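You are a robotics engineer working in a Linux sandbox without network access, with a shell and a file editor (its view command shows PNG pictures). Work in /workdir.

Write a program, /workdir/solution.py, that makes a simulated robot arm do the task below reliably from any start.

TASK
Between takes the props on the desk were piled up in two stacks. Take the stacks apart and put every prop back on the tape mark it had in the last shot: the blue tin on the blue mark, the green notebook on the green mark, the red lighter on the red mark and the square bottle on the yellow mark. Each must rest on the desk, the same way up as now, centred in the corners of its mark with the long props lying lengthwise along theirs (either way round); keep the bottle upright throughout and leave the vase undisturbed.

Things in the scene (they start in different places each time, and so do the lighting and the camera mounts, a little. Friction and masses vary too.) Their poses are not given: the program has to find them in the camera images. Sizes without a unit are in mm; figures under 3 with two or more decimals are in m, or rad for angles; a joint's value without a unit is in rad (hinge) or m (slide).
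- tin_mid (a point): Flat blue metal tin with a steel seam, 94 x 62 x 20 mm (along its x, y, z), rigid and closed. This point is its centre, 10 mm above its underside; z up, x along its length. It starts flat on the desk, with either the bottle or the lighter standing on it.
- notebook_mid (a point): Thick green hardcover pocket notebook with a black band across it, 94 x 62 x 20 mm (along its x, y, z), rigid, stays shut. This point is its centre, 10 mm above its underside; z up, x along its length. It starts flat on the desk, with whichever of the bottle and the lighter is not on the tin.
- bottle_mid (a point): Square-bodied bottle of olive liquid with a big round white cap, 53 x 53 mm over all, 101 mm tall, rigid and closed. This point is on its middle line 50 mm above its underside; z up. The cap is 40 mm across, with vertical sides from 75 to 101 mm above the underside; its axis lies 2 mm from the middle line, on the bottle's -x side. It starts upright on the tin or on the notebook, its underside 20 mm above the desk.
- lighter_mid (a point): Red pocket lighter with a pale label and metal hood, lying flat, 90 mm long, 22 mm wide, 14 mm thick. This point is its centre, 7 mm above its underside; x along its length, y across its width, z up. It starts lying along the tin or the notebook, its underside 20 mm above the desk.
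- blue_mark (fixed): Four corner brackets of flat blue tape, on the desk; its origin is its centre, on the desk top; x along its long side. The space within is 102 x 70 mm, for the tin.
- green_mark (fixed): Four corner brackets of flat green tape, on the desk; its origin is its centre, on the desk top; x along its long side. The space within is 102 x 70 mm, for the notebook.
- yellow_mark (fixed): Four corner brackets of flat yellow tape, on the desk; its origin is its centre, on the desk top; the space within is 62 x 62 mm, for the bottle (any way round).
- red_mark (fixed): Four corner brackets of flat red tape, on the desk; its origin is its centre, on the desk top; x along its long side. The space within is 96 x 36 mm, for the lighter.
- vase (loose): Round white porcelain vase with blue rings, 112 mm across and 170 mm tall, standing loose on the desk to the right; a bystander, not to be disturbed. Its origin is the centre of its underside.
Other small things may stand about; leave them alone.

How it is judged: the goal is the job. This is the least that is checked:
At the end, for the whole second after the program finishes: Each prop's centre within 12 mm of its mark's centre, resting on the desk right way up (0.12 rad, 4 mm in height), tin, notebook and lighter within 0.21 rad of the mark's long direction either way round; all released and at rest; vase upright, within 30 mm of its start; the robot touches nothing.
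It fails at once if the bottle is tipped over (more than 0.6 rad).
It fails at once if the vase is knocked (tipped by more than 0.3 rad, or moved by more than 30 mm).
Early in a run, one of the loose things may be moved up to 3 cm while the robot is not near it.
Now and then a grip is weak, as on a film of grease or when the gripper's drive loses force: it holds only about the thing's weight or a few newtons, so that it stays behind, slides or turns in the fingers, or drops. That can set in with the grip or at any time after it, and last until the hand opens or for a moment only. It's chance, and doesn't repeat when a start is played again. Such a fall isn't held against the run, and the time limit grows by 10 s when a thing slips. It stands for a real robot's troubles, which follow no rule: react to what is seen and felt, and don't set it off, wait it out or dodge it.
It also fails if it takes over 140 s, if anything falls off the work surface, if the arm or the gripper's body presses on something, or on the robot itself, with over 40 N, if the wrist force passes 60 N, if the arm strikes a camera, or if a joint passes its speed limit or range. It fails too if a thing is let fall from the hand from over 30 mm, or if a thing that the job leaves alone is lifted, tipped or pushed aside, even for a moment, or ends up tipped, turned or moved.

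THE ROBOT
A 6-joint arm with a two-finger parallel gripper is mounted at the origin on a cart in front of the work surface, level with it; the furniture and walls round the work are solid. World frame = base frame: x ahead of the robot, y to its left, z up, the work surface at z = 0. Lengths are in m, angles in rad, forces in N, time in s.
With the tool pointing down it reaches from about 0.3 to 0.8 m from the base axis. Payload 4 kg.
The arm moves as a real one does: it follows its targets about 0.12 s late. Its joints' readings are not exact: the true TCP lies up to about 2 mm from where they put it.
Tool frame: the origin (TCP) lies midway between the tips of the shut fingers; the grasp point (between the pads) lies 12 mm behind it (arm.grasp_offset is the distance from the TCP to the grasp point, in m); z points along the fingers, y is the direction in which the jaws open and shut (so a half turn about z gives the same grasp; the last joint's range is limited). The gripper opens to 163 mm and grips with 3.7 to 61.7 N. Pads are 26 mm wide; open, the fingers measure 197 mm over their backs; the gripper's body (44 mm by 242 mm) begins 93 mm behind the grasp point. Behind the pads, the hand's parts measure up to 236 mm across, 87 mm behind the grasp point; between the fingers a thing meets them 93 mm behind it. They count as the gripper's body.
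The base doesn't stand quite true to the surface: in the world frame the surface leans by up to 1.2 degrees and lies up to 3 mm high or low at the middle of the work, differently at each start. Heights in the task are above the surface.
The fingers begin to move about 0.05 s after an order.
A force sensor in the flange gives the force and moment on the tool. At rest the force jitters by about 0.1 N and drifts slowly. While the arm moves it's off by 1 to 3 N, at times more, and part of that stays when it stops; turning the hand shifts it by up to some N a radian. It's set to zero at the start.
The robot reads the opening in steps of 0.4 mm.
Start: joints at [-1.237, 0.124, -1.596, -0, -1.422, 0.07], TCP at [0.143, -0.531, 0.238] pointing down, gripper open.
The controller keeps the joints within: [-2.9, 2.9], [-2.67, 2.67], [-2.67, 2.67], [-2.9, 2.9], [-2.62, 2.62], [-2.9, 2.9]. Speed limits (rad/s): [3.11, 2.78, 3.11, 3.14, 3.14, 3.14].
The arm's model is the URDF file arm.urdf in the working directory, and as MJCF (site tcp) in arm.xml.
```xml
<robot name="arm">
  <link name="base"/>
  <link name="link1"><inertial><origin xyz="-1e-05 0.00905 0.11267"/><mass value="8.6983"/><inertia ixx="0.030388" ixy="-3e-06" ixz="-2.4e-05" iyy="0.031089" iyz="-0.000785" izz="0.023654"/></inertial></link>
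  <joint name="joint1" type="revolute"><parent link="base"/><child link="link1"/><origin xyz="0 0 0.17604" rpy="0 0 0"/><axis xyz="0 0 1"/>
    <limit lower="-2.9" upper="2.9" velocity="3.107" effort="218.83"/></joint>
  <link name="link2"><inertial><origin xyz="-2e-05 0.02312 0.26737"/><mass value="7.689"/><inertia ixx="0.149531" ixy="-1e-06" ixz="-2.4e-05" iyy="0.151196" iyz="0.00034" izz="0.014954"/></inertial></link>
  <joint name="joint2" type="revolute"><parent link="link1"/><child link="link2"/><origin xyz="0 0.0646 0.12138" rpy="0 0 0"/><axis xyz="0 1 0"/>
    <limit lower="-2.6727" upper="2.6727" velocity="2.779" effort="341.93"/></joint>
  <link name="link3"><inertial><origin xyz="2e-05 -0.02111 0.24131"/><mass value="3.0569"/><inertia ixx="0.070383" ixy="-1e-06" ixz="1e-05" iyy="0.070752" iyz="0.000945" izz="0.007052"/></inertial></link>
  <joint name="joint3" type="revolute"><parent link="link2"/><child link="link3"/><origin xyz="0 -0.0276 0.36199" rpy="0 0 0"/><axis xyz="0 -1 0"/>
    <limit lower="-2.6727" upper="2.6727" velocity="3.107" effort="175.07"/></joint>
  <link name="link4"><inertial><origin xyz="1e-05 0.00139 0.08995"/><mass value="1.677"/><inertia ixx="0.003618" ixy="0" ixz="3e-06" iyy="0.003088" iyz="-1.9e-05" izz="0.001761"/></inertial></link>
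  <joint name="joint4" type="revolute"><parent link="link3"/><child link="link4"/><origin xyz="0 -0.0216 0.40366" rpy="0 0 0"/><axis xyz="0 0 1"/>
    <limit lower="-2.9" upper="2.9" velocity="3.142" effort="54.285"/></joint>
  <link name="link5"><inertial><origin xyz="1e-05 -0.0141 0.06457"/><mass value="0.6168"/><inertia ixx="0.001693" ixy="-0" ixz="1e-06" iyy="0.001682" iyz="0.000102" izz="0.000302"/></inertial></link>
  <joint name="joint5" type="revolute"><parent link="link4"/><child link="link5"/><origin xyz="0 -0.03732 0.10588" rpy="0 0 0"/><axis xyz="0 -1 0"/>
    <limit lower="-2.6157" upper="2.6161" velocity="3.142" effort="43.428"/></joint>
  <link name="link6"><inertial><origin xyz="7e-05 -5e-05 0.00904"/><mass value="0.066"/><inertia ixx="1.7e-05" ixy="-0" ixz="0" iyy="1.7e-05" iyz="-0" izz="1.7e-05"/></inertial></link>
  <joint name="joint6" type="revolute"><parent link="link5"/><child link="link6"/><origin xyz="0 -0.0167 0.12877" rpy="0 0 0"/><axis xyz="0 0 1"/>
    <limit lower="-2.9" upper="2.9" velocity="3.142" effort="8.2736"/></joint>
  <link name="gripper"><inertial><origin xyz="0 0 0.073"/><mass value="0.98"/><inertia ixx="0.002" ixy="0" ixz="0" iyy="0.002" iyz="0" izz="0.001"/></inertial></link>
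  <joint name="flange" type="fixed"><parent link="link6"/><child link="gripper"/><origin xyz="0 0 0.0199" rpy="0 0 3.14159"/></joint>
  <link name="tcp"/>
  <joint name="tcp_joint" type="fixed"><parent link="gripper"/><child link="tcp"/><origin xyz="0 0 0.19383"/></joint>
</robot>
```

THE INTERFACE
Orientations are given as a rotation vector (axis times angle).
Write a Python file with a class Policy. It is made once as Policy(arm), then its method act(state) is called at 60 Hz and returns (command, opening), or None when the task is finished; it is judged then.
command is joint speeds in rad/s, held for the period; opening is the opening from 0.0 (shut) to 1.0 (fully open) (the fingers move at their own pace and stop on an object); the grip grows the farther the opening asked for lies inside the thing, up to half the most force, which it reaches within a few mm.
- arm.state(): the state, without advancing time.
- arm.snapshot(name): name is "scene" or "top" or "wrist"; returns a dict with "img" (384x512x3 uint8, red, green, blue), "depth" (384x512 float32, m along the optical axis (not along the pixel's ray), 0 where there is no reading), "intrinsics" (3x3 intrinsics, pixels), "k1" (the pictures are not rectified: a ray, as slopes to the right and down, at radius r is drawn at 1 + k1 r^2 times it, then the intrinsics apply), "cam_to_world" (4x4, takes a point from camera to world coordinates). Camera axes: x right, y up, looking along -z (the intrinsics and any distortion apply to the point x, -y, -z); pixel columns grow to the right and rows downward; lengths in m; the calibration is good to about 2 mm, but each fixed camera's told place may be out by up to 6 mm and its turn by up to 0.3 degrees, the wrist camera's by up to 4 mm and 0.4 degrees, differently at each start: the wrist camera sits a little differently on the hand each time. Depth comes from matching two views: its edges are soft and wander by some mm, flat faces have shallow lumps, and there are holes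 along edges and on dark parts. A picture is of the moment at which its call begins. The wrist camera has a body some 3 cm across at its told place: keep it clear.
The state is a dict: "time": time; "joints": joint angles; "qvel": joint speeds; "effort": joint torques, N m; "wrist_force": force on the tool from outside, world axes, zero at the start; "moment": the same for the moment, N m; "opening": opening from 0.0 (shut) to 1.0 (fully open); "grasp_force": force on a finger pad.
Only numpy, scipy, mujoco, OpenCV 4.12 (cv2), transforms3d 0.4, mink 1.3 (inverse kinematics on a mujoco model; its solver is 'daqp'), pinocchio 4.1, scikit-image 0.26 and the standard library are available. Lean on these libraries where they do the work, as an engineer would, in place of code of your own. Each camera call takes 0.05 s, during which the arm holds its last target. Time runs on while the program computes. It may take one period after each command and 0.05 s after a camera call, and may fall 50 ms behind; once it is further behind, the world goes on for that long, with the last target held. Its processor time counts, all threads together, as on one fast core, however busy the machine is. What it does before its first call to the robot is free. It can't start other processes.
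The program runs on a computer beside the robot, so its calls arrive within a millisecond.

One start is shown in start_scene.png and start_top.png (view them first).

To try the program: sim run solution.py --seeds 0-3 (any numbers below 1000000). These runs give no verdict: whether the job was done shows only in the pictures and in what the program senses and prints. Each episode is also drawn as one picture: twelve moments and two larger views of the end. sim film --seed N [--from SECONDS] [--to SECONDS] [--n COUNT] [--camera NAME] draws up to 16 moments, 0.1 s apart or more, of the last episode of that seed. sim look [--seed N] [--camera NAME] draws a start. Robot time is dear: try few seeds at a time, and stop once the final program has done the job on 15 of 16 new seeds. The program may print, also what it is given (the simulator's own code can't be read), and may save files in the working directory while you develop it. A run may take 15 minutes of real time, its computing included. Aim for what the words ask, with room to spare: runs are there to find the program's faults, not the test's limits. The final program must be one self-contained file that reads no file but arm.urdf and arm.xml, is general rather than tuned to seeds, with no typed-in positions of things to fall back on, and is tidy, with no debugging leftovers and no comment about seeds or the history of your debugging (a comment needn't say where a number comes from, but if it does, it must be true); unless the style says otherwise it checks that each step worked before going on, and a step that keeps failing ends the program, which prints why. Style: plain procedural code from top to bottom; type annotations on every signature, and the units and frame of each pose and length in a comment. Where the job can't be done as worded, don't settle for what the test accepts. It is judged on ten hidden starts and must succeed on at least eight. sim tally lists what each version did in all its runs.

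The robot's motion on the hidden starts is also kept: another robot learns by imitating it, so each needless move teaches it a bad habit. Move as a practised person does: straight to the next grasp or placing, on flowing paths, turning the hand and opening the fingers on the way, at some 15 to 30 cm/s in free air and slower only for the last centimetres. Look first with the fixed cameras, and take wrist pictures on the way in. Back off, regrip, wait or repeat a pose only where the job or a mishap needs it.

View /workdir/start_scene.png

View /workdir/start_top.png

```bash
cd /workdir; ls -la; cat arm.xml; sim --help; sim run --help; nproc; which python python3; python3 --version
```

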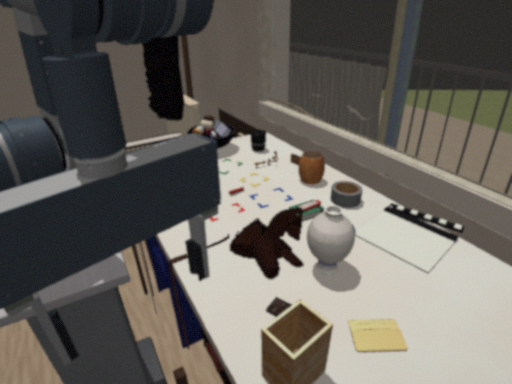

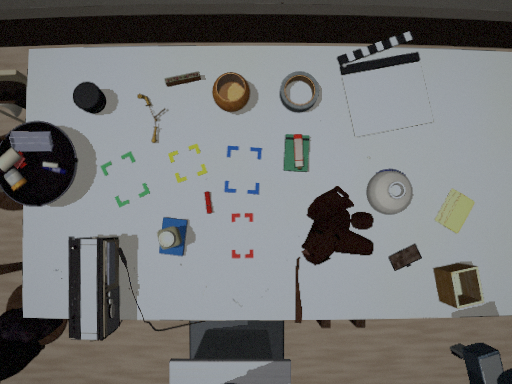

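```text
total 604
drwxr-xr-x  3 agent agent   4096 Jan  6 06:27 .
drwxr-xr-x 23 root  root    4096 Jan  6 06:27 ..
-rw-r--r--  1 agent agent   3061 Jan  1  1970 arm.urdf
-rw-r--r--  1 agent agent   2092 Jan  1  1970 arm.xml
drwxr-xr-x  2 agent agent   4096 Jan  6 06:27 pics
-rw-r--r--  1 agent agent 295421 Jan  1  1970 start_scene.png
-rw-r--r--  1 agent agent 295406 Jan  1  1970 start_top.png
<mujoco model="arm">
  <compiler angle="radian" eulerseq="XYZ"/>
  <worldbody>
    <body name="link1" pos="0 0 0.17604" euler="0 0 0">
      <joint name="joint1" axis="0 0 1" range="-2.9 2.9" armature="6.97"/>
      <inertial pos="-1e-05 0.00905 0.11267" mass="8.6983" fullinertia="0.030388 0.031089 0.023654 -3e-06 -2.4e-05 -0.000785"/>
      <body name="link2" pos="0 0.0646 0.12138" euler="0 0 0">
        <joint name="joint2" axis="0 1 0" range="-2.6727 2.6727" armature="19"/>
        <inertial pos="-2e-05 0.02312 0.26737" mass="7.689" fullinertia="0.149531 0.151196 0.014954 -1e-06 -2.4e-05 0.00034"/>
        <body name="link3" pos="0 -0.0276 0.36199" euler="0 0 0">
          <joint name="joint3" axis="0 -1 0" range="-2.6727 2.6727" armature="6.48"/>
          <inertial pos="2e-05 -0.02111 0.24131" mass="3.0569" fullinertia="0.070383 0.070752 0.007052 -1e-06 1e-05 0.000945"/>
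          <body name="link4" pos="0 -0.0216 0.40366" euler="0 0 0">
            <joint name="joint4" axis="0 0 1" range="-2.9 2.9" armature="0.36"/>
            <inertial pos="1e-05 0.00139 0.08995" mass="1.677" fullinertia="0.003618 0.003088 0.001761 0 3e-06 -1.9e-05"/>
            <body name="link5" pos="0 -0.03732 0.10588" euler="0 0 0">
              <joint name="joint5" axis="0 -1 0" range="-2.6157 2.6161" armature="0.337"/>
              <inertial pos="1e-05 -0.0141 0.06457" mass="0.6168" fullinertia="0.001693 0.001682 0.000302 -0 1e-06 0.000102"/>
              <body name="link6" pos="0 -0.0167 0.12877" euler="0 0 0">
                <joint name="joint6" axis="0 0 1" range="-2.9 2.9" armature="0.021"/>
                <inertial pos="7e-05 -5e-05 0.00904" mass="0.066" fullinertia="1.7e-05 1.7e-05 1.7e-05 -0 0 -0"/>
                <body name="gripper" pos="0 0 0.0199" euler="0 0 3.14159">
                  <inertial pos="0 0 0.073" mass="0.98" diaginertia="0.002 0.002 0.001"/>
                  <site name="tcp" pos="0 0 0.19383"/>
                </body>
              </body>
            </body>
          </body>
        </body>
      </body>
    </body>
  </worldbody>
</mujoco>usage: sim [-h] {run,look,film,tally} ...

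positional arguments:
  {run,look,film,tally}

options:
  -h, --help            show this help message and exit
usage: sim run [-h] [--seeds SEEDS] [--film] program

positional arguments:
  program

options:
  -h, --help     show this help message and exit
  --seeds SEEDS
  --film
4
/bin/python
/bin/python3
Python 3.13.15
```

```bash
cd /workdir; sim look --help; sim film --help; sim tally; for s in 1 2 3 4 5 6; do sim look --seed $s --camera top; done; sim look --seed 1 --camera wrist; ls pics
```

```text
usage: sim look [-h] [--seed SEED] [--camera CAMERA]

options:
  -h, --help       show this help message and exit
  --seed SEED
  --camera CAMERA
usage: sim film [-h] [--seed SEED] [--from START] [--to STOP] [--n N]
                [--camera CAMERA]

options:
  -h, --help       show this help message and exit
  --seed SEED
  --from START
  --to STOP
  --n N
  --camera CAMERA
no runs yet
picture: /workdir/pics/look_1.png
picture: /workdir/pics/look_2.png
picture: /workdir/pics/look_3.png
picture: /workdir/pics/look_4.png
picture: /workdir/pics/look_5.png
picture: /workdir/pics/look_6.png
picture: /workdir/pics/look_7.png
look_1.png
look_2.png
look_3.png
look_4.png
look_5.png
look_6.png
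look_7.png
```

```bash
cd /workdir; python -c "
import cv2,numpy as np
im=[cv2.imread(f'pics/look_{i}.png') for i in range(1,8)]
print([i.shape for i in im])
cv2.imwrite('m.png',np.vstack([np.hstack(im[0:3]),np.hstack(im[3:6])]))"
```

View /workdir/m.png

View /workdir/pics/look_7.png

```text
[(384, 512, 3), (384, 512, 3), (384, 512, 3), (384, 512, 3), (384, 512, 3), (384, 512, 3), (384, 512, 3)]
```

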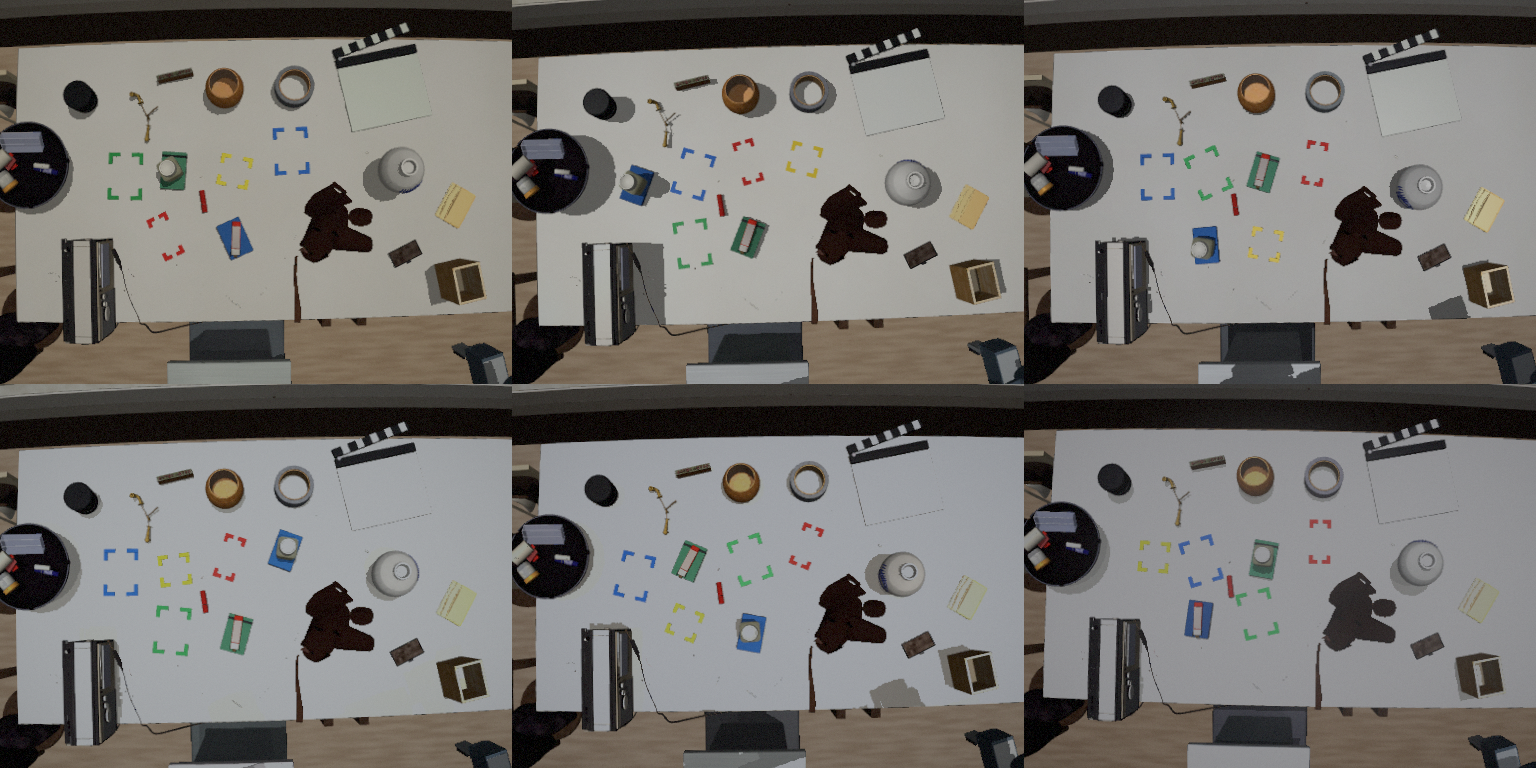

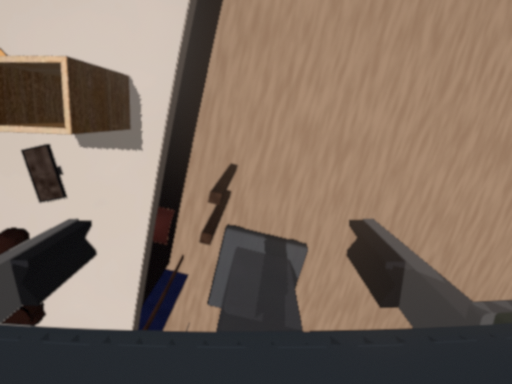

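```bash
cd /workdir; mkdir -p data; cat > probe.py <<'E'
import pickle, time, os
import numpy as np
class Policy:
    def __init__(s, arm):
        s.arm=arm
        print([a for a in dir(arm) if not a.startswith('_')], arm.grasp_offset)
    def act(s, st):
        d={n:s.arm.snapshot(n) for n in ('top','scene','wrist')}
        d['top2']=s.arm.snapshot('top')
        d['st']=st
        print(st)
        for n in ('top','scene','wrist'): print(n,d[n]['intrinsics'],d[n]['k1'],d[n]['cam_to_world'])
        pickle.dump(d,open(f'data/p_{time.time():.3f}.pkl','wb'))
        return None
E
sim run probe.py --seeds 0-3; ls data pics
```

```text
seed 0: ran (1.5 s)
  peaks (forces smoothed over 0.04 s; joint_speed as a share of its limit): {'wrist_N': 0.02, 'joint_speed': 0.0}
  printed:
    ['Unreachable', 'grasp_offset', 'snapshot', 'state'] 0.0115
    {'time': 0.0, 'joints': array([-1.23669881e+00,  1.24343081e-01, -1.59600958e+00,  4.91420210e-05,
           -1.42180211e+00,  7.02956972e-02]), 'qvel': array([ 7.20076345e-04, -3.44648446e-04, -1.16860763e-03, -7.28987833e-05,
           -8.97339598e-04, -2.47009179e-05]), 'effort': array([-1.13018767e-01, -2.82940298e+01,  3.03223190e+01, -9.11765431e-01,
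            1.18984565e-02,  2.51220367e-02]), 'wrist_force': array([0., 0., 0.]), 'moment': array([-3.17251912e-05, -4.46383576e-04,  2.70022067e-04]), 'grasp_force': 0.0, 'opening': 1.0000489835904973}
    top [[541.38022932   0.         257.03214918]
     [  0.         541.38022932 200.39045304]
     [  0.           0.           1.        ]] -0.14049553340092719 [[ 0.00268317  0.99802084 -0.06282682  0.50553111]
     [-0.99995083  0.00207792 -0.00969685 -0.06971115]
     [-0.00954711  0.06284975  0.99797734  1.38651014]
     [ 0.          0.          0.          1.        ]]
    scene [[325.92454566   0.         254.92595343]
     [  0.         325.92454566 187.61261858]
     [  0.           0.           1.        ]] -0.06596872178273179 [[ 0.85925746  0.26266791 -0.43895579  0.11891357]
     [-0.51033926  0.38133182 -0.7708047  -0.86624291]
     [-0.03507785  0.88633606  0.46171196  0.54136668]
     [ 0.          0.          0.          1.        ]]
    wrist [[292.54385363   0.         257.93063598]
     [  0.         292.54385363 192.31321332]
     [  0.           0.           1.        ]] -0.06305039320867196 [[-9.65435604e-01  2.52728642e-01  6.37363872e-02  1.41106399e-01]
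     [-2.60640835e-01 -9.35493214e-01 -2.38576618e-01 -6.06987205e-01]
     [-6.70187144e-04 -2.46942667e-01  9.69029860e-01  4.11560754e-01]
     [ 0.00000000e+00  0.00000000e+00  0.00000000e+00  1.00000000e+00]]
seed 1: ran (1.5 s)
  peaks (forces smoothed over 0.04 s; joint_speed as a share of its limit): {'wrist_N': 0.02, 'joint_speed': 0.0}
  printed:
    ['Unreachable', 'grasp_offset', 'snapshot', 'state'] 0.0115
    {'time': 0.0, 'joints': array([-1.23670701e+00,  1.24348154e-01, -1.59704646e+00,  4.42492302e-05,
           -1.42180004e+00,  7.03011442e-02]), 'qvel': array([-1.99283509e-04,  2.51035426e-04, -1.36388048e-03, -9.08369125e-05,
            1.55591388e-03,  1.01530395e-03]), 'effort': array([  0.50394294, -28.59497925,  23.55695867,  -0.85292962,
             0.06267996,   0.05838757]), 'wrist_force': array([0., 0., 0.]), 'moment': array([0.00517384, 0.00344903, 0.00194956]), 'grasp_force': 0.0, 'opening': 1.0000489835904973}
    top [[541.38022932   0.         257.03214918]
     [  0.         541.38022932 200.39045304]
     [  0.           0.           1.        ]] -0.14049553340092719 [[-0.01919651  0.99957267 -0.02204492  0.52767478]
     [-0.99978934 -0.01903115  0.00768649 -0.06345671]
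     [ 0.00726367  0.02218783  0.99972743  1.38008956]
     [ 0.          0.          0.          1.        ]]
    scene [[325.92454566   0.         254.92595343]
     [  0.         325.92454566 187.61261858]
     [  0.           0.           1.        ]] -0.06596872178273179 [[ 0.8586609   0.25774969 -0.44301982  0.14407196]
     [-0.51228048  0.40386429 -0.75793294 -0.84117744]
     [-0.01643709  0.87775779  0.47882261  0.557968  ]
     [ 0.          0.          0.          1.        ]]
    wrist [[292.54385363   0.         257.93063598]
     [  0.         292.54385363 192.31321332]
     [  0.           0.           1.        ]] -0.06305039320867196 [[-9.65438318e-01  2.52634551e-01  6.40674482e-02  1.41018040e-01]
     [-2.60630967e-01 -9.35252398e-01 -2.39529645e-01 -6.06748044e-01]
     [-5.94229845e-04 -2.47949059e-01  9.68772889e-01  4.10961687e-01]
     [ 0.00000000e+00  0.00000000e+00  0.00000000e+00  1.00000000e+00]]
seed 2: ran (1.5 s)
  peaks (forces smoothed over 0.04 s; joint_speed as a share of its limit): {'wrist_N': 0.02, 'joint_speed': 0.0}
  printed:
    ['Unreachable', 'grasp_offset', 'snapshot', 'state'] 0.0115
    {'time': 0.0, 'joints': array([-1.23669203e+00,  1.24344022e-01, -1.59704690e+00,  4.93329724e-05,
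           -1.42180398e+00,  7.03025764e-02]), 'qvel': array([-0.00058628, -0.0005715 ,  0.00067854,  0.0004636 ,  0.00060629,
           -0.00120027]), 'effort': array([-2.53436463e-01, -2.83742450e+01,  2.35695970e+01, -9.24488839e-01,
            1.65677820e-02, -4.51714410e-02]), 'wrist_force': array([0., 0., 0.]), 'moment': array([-7.94243060e-05,  7.51645839e-04,  5.66811206e-04]), 'grasp_force': 0.0, 'opening': 1.0000489835904973}
    top [[541.38022932   0.         257.03214918]
     [  0.         541.38022932 200.39045304]
     [  0.           0.           1.        ]] -0.14049553340092719 [[-0.02938034  0.99750323 -0.06421917  0.4861458 ]
     [-0.99939525 -0.03051003 -0.01668159 -0.0920246 ]
     [-0.01859927  0.06369022  0.99779638  1.40703704]
     [ 0.          0.          0.          1.        ]]
    scene [[325.92454566   0.         254.92595343]
     [  0.         325.92454566 187.61261858]
     [  0.           0.           1.        ]] -0.06596872178273179 [[ 8.63097065e-01  2.35478068e-01 -4.46781307e-01  1.12125658e-01]
     [-5.05038074e-01  4.02446801e-01 -7.63526762e-01 -8.68088339e-01]
     [ 1.19011359e-05  8.84639278e-01  4.66276043e-01  5.42701867e-01]
     [ 0.00000000e+00  0.00000000e+00  0.00000000e+00  1.00000000e+00]]
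    wrist [[292.54385363   0.         257.93063598]
     [  0.         292.54385363 192.31321332]
     [  0.           0.           1.        ]] -0.06305039320867196 [[-9.65435313e-01  2.52646152e-01  6.40669861e-02  1.41031247e-01]
     [-2.60642091e-01 -9.35249324e-01 -2.39529542e-01 -6.06742728e-01]
     [-5.97611577e-04 -2.47948832e-01  9.68772945e-01  4.10961133e-01]
     [ 0.00000000e+00  0.00000000e+00  0.00000000e+00  1.00000000e+00]]
seed 3: ran (1.5 s)
  peaks (forces smoothed over 0.04 s; joint_speed as a share of its limit): {'wrist_N': 0.04, 'joint_speed': 0.0}
  printed:
    ['Unreachable', 'grasp_offset', 'snapshot', 'state'] 0.0115
    {'time': 0.0, 'joints': array([-1.23668914e+00,  1.24350137e-01, -1.59704674e+00,  5.10519087e-05,
           -1.42179581e+00,  7.02998445e-02]), 'qvel': array([-6.41092396e-04,  6.86907372e-04,  9.48428595e-05,  8.82746588e-04,
           -1.20424131e-04, -6.98179422e-04]), 'effort': array([-5.82906882e-01, -2.89355945e+01,  2.34777589e+01, -8.84557542e-01,
            1.48359669e-02, -8.94088893e-03]), 'wrist_force': array([0., 0., 0.]), 'moment': array([-0.00407308,  0.00063796,  0.00310501]), 'grasp_force': 0.0, 'opening': 1.0000489835904973}
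    top [[541.38022932   0.         257.03214918]
     [  0.         541.38022932 200.39045304]
     [  0.           0.           1.        ]] -0.14049553340092719 [[-0.01239778  0.99772357 -0.06628702  0.47853376]
     [-0.99988217 -0.01297017 -0.00821153 -0.08098553]
     [-0.00905259  0.06617741  0.99776681  1.39890873]
     [ 0.          0.          0.          1.        ]]
    scene [[325.92454566   0.         254.92595343]
     [  0.         325.92454566 187.61261858]
     [  0.           0.           1.        ]] -0.06596872178273179 [[ 0.87568079  0.19050664 -0.4437233   0.11266537]
     [-0.48137913  0.41702821 -0.77094851 -0.85196831]
     [ 0.03817432  0.88870394  0.45688951  0.54420399]
     [ 0.          0.          0.          1.        ]]
    wrist [[292.54385363   0.         257.93063598]
     [  0.         292.54385363 192.31321332]
     [  0.           0.           1.        ]] -0.06305039320867196 [[-9.65434006e-01  2.52651146e-01  6.40669899e-02  1.41030221e-01]
     [-2.60646929e-01 -9.35247653e-01 -2.39530804e-01 -6.06745727e-01]
     [-5.99230162e-04 -2.47950048e-01  9.68772633e-01  4.10960350e-01]
     [ 0.00000000e+00  0.00000000e+00  0.00000000e+00  1.00000000e+00]]
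4 run
data:
p_1799216935.854.pkl
p_1799216935.900.pkl
p_1799216936.060.pkl
p_1799216938.529.pkl

pics:
look_1.png
look_2.png
look_3.png
look_4.png
look_5.png
look_6.png
look_7.png
```

```bash
cd /workdir; cat > ex.py <<'E'
import pickle,glob,numpy as np,cv2
def cloud(s):
    K=s['intrinsics'];v,u=np.mgrid[:384,:512]
    xd=(u-K[0,2])/K[0,0];yd=(v-K[1,2])/K[1,1];x,y=xd.copy(),yd.copy()
    for _ in range(10):
        f=1+s['k1']*(x*x+y*y);x=xd/f;y=yd/f
    d=s['depth'];T=s['cam_to_world']
    return np.stack([x*d,-y*d,-d],-1)@T[:3,:3].T+T[:3,3]
if __name__=='__main__':
  fs=sorted(glob.glob('data/p_*.pkl'))
  import matplotlib; matplotlib.use('Agg'); import matplotlib.pyplot as plt
  d=pickle.load(open(fs[0],'rb'))
  s=d['top'];P=cloud(s);ok=s['depth']>0
  fig,a=plt.subplots(2,2,figsize=(18,14))
  z=np.where(ok,P[...,2],np.nan)
  a[0,0].imshow(z,vmin=-.02,vmax=.2,cmap='turbo');
  m=a[0,1].imshow(z[100:300,80:340],vmin=-.015,vmax=.04,cmap='turbo');plt.colorbar(m)
  a[1,1].imshow(s['img'][100:300,80:340])
  k=ok&(P[...,2]>-.05)
  m=a[1,0].scatter(-P[k][:,1],P[k][:,0],c=P[k][:,2],s=2,cmap='turbo',vmin=-.02,vmax=.2);a[1,0].set_aspect(1);a[1,0].grid();plt.colorbar(m)
  plt.tight_layout();plt.savefig('m.png',dpi=90)
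E
python ex.py
```

View /workdir/m.png

```text
Traceback (most recent call last):
  File "/workdir/ex.py", line 11, in <module>
    import matplotlib; matplotlib.use('Agg'); import matplotlib.pyplot as plt
    ^^^^^^^^^^^^^^^^^
ModuleNotFoundError: No module named 'matplotlib'
```

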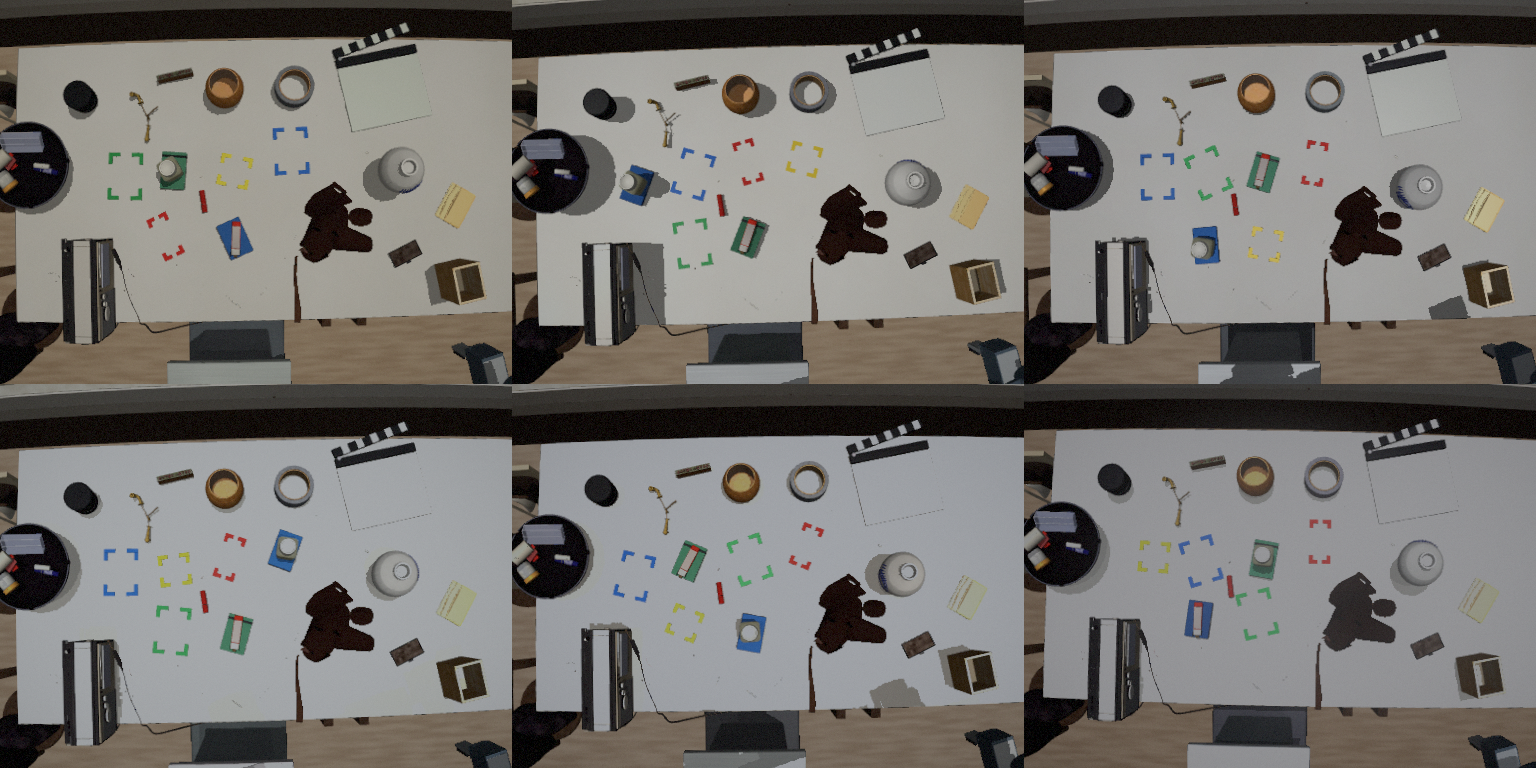

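```bash
cd /workdir; cat > ex.py <<'E'
import pickle,glob,numpy as np,cv2
def cloud(s):
    K=s['intrinsics'];v,u=np.mgrid[:384,:512]
    xd=(u-K[0,2])/K[0,0];yd=(v-K[1,2])/K[1,1];x,y=xd.copy(),yd.copy()
    for _ in range(10):
        f=1+s['k1']*(x*x+y*y);x=xd/f;y=yd/f
    d=s['depth'];T=s['cam_to_world']
    return np.stack([x*d,-y*d,-d],-1)@T[:3,:3].T+T[:3,3]
def cm(z,lo,hi,ok):
    c=cv2.applyColorMap(np.clip((z-lo)/(hi-lo)*255,0,255).astype('uint8'),cv2.COLORMAP_TURBO);c[~ok]=0;return c
up=lambda a,f:cv2.resize(a,None,fx=f,fy=f,interpolation=cv2.INTER_NEAREST)
if __name__=='__main__':
  fs=sorted(glob.glob('data/p_*.pkl'))
  d=pickle.load(open(fs[0],'rb'))
  s=d['top'];P=cloud(s);ok=s['depth']>0
  z=P[...,2]
  sl=np.s_[100:292,80:336]
  a=up(cm(z,-.02,.2,ok),1.5);b=up(cm(z,-.015,.04,ok)[sl],3);c=up(s['img'][sl][...,::-1],3)
  w=d['wrist'];Pw=cloud(w)
  e=up(cm(w['depth'],.05,.5,w['depth']>0),1.5)
  cv2.imwrite('m.png',np.vstack([np.hstack([a,b]),np.hstack([e,c])]))
  for n,(u,v) in dict(tray=(35,165),radio=(90,290),toy=(335,225),vase=(395,190),mug=(215,92),ash=(283,92),cup=(90,97),tw=(155,125),red=(208,202),box=(445,285),stick=(298,290),bot=(168,237),nb=(298,152),gm=(125,180),rm=(242,235)).items():
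    q=P[v-15:v+15,u-15:u+15][ok[v-15:v+15,u-15:u+15]];print(n,P[v,u].round(3),q[:,2].max().round(3))
E
python ex.py
```

View /workdir/m.png

```text
tray [0.685 0.512 0.04 ] 0.113
radio [0.369 0.325 0.162] 0.174
toy [ 0.486 -0.092  1.407] 0.088
vase [ 0.581 -0.394  0.154] 0.174
mug [ 0.486 -0.092  1.407] 0.11
ash [ 0.854 -0.145  0.031] 0.059
cup [0.843 0.341 0.102] 0.108
tw [0.783 0.194 0.013] 0.032
red [0.575 0.058 0.019] 0.029
box [ 0.343 -0.545  0.027] 0.127
stick [ 0.342 -0.167  0.008] 0.019
bot [0.488 0.165 0.008] 0.02
nb [ 0.7  -0.18  0.  ] 0.015
gm [0.629 0.25  0.11 ] 0.138
rm [ 0.488 -0.028  0.034] 0.046
```

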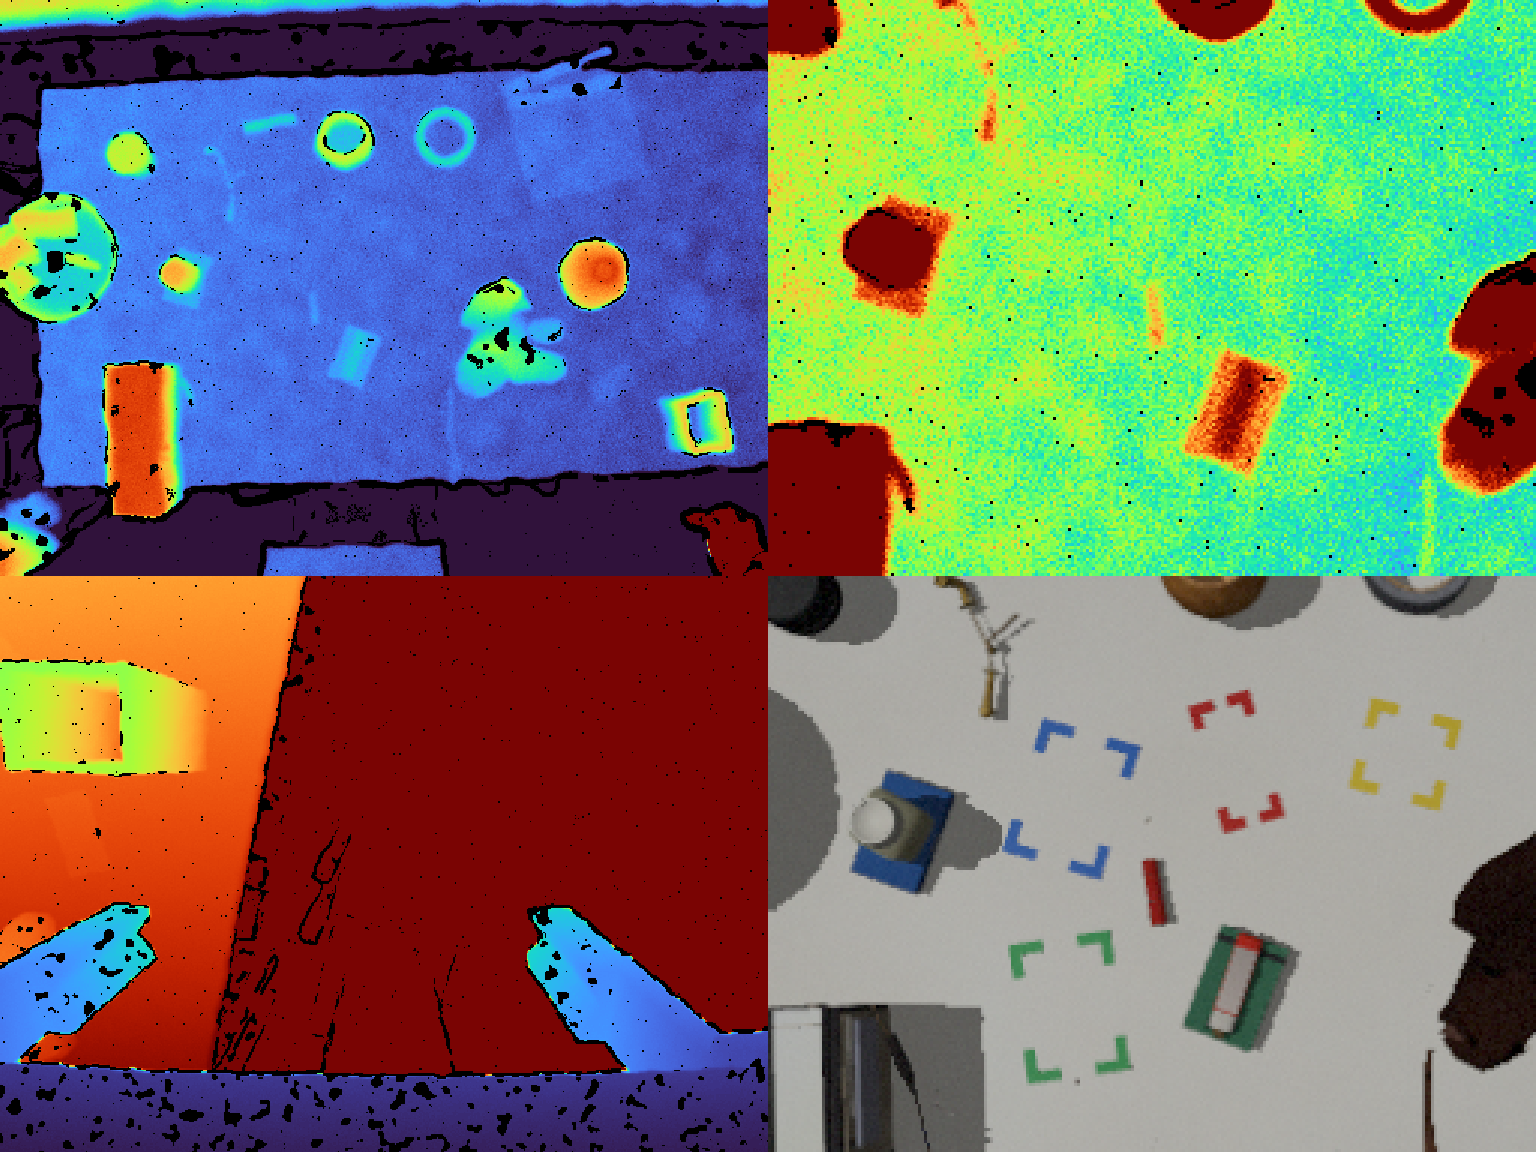

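```bash
cd /workdir; cat > ex2.py <<'E'
from ex import *
import mujoco
m=mujoco.MjModel.from_xml_path('arm.xml');D=mujoco.MjData(m)
def fk(q):
    D.qpos[:]=q;mujoco.mj_kinematics(m,D);T=np.eye(4);T[:3,:3]=D.site_xmat[0].reshape(3,3);T[:3,3]=D.site_xpos[0];return T
if __name__=='__main__':
  np.set_printoptions(precision=4,suppress=True)
  rows=[];crops=[]
  for f in sorted(glob.glob('data/p_*.pkl')):
    d=pickle.load(open(f,'rb'));w=d['wrist'];T=fk(d['st']['joints'])
    print(T,np.linalg.inv(T)@w['cam_to_world'],sep='\n')
    P=(cloud(w)-T[:3,3])@T[:3,:3];k=(w['depth']>0)&(w['depth']<.215)
    Q=P[k]*1000
    ims=[]
    for a,b in((1,2),(0,2),(1,0)):
        W=780 if a==1 else 260
        im=np.full((300 if b==2 else 300,W,3),255,'uint8')
        sc=2.5 if True else 0
        u=(Q[:,a]*sc+W/2).astype(int);v=(Q[:,b]*sc+(270 if b==2 else 150)).astype(int)
        o=(u>=0)&(u<W)&(v>=0)&(v<300);im[v[o],u[o]]=0
        im[270 if b==2 else 150]=(0,0,255);im[:,W//2]=(0,0,255)
        if a==1:
          for s in(-1,1): im[:,int(W/2+s*81.5*sc)]=(255,0,0)
        ims.append(im)
    rows.append(np.hstack(ims));crops.append(up(w['img'][190:350,:,::-1],1.7))
  cv2.imwrite('m.png',np.vstack(rows));cv2.imwrite('m2.png',cv2.convertScaleAbs(np.vstack(crops),alpha=1.8))
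E
python ex2.py
```

View /workdir/m.png

View /workdir/m2.png

```text
[[ 0.2607 -0.9654 -0.0005  0.1433]
 [-0.9654 -0.2607  0.0015 -0.5305]
 [-0.0016  0.0001 -1.      0.2377]
 [ 0.      0.      0.      1.    ]]
[[-0.0001  0.9692  0.2464  0.0728]
 [ 1.     -0.0001  0.0007  0.0221]
 [ 0.0007  0.2464 -0.9692 -0.1734]
 [ 0.      0.      0.      1.    ]]
[[ 0.2607 -0.9654 -0.0005  0.1433]
 [-0.9654 -0.2607  0.0015 -0.5305]
 [-0.0016  0.0001 -1.      0.2377]
 [ 0.      0.      0.      1.    ]]
[[-0.0001  0.9692  0.2464  0.0728]
 [ 1.     -0.0001  0.0007  0.0221]
 [ 0.0007  0.2464 -0.9692 -0.1734]
 [ 0.      0.      0.      1.    ]]
[[ 0.2608 -0.9654 -0.0005  0.1433]
 [-0.9654 -0.2608  0.0015 -0.5305]
 [-0.0016  0.0001 -1.      0.2377]
 [ 0.      0.      0.      1.    ]]
[[-0.0001  0.9692  0.2464  0.0728]
 [ 1.     -0.0001  0.0007  0.0221]
 [ 0.0007  0.2464 -0.9692 -0.1734]
 [ 0.      0.      0.      1.    ]]
[[ 0.2607 -0.9654 -0.0001  0.1434]
 [-0.9654 -0.2607  0.0005 -0.5309]
 [-0.0006 -0.     -1.      0.2382]
 [ 0.      0.      0.      1.    ]]
[[-0.0001  0.9692  0.2464  0.0728]
 [ 1.     -0.0001  0.0007  0.0221]
 [ 0.0007  0.2464 -0.9692 -0.1734]
 [ 0.      0.      0.      1.    ]]
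```

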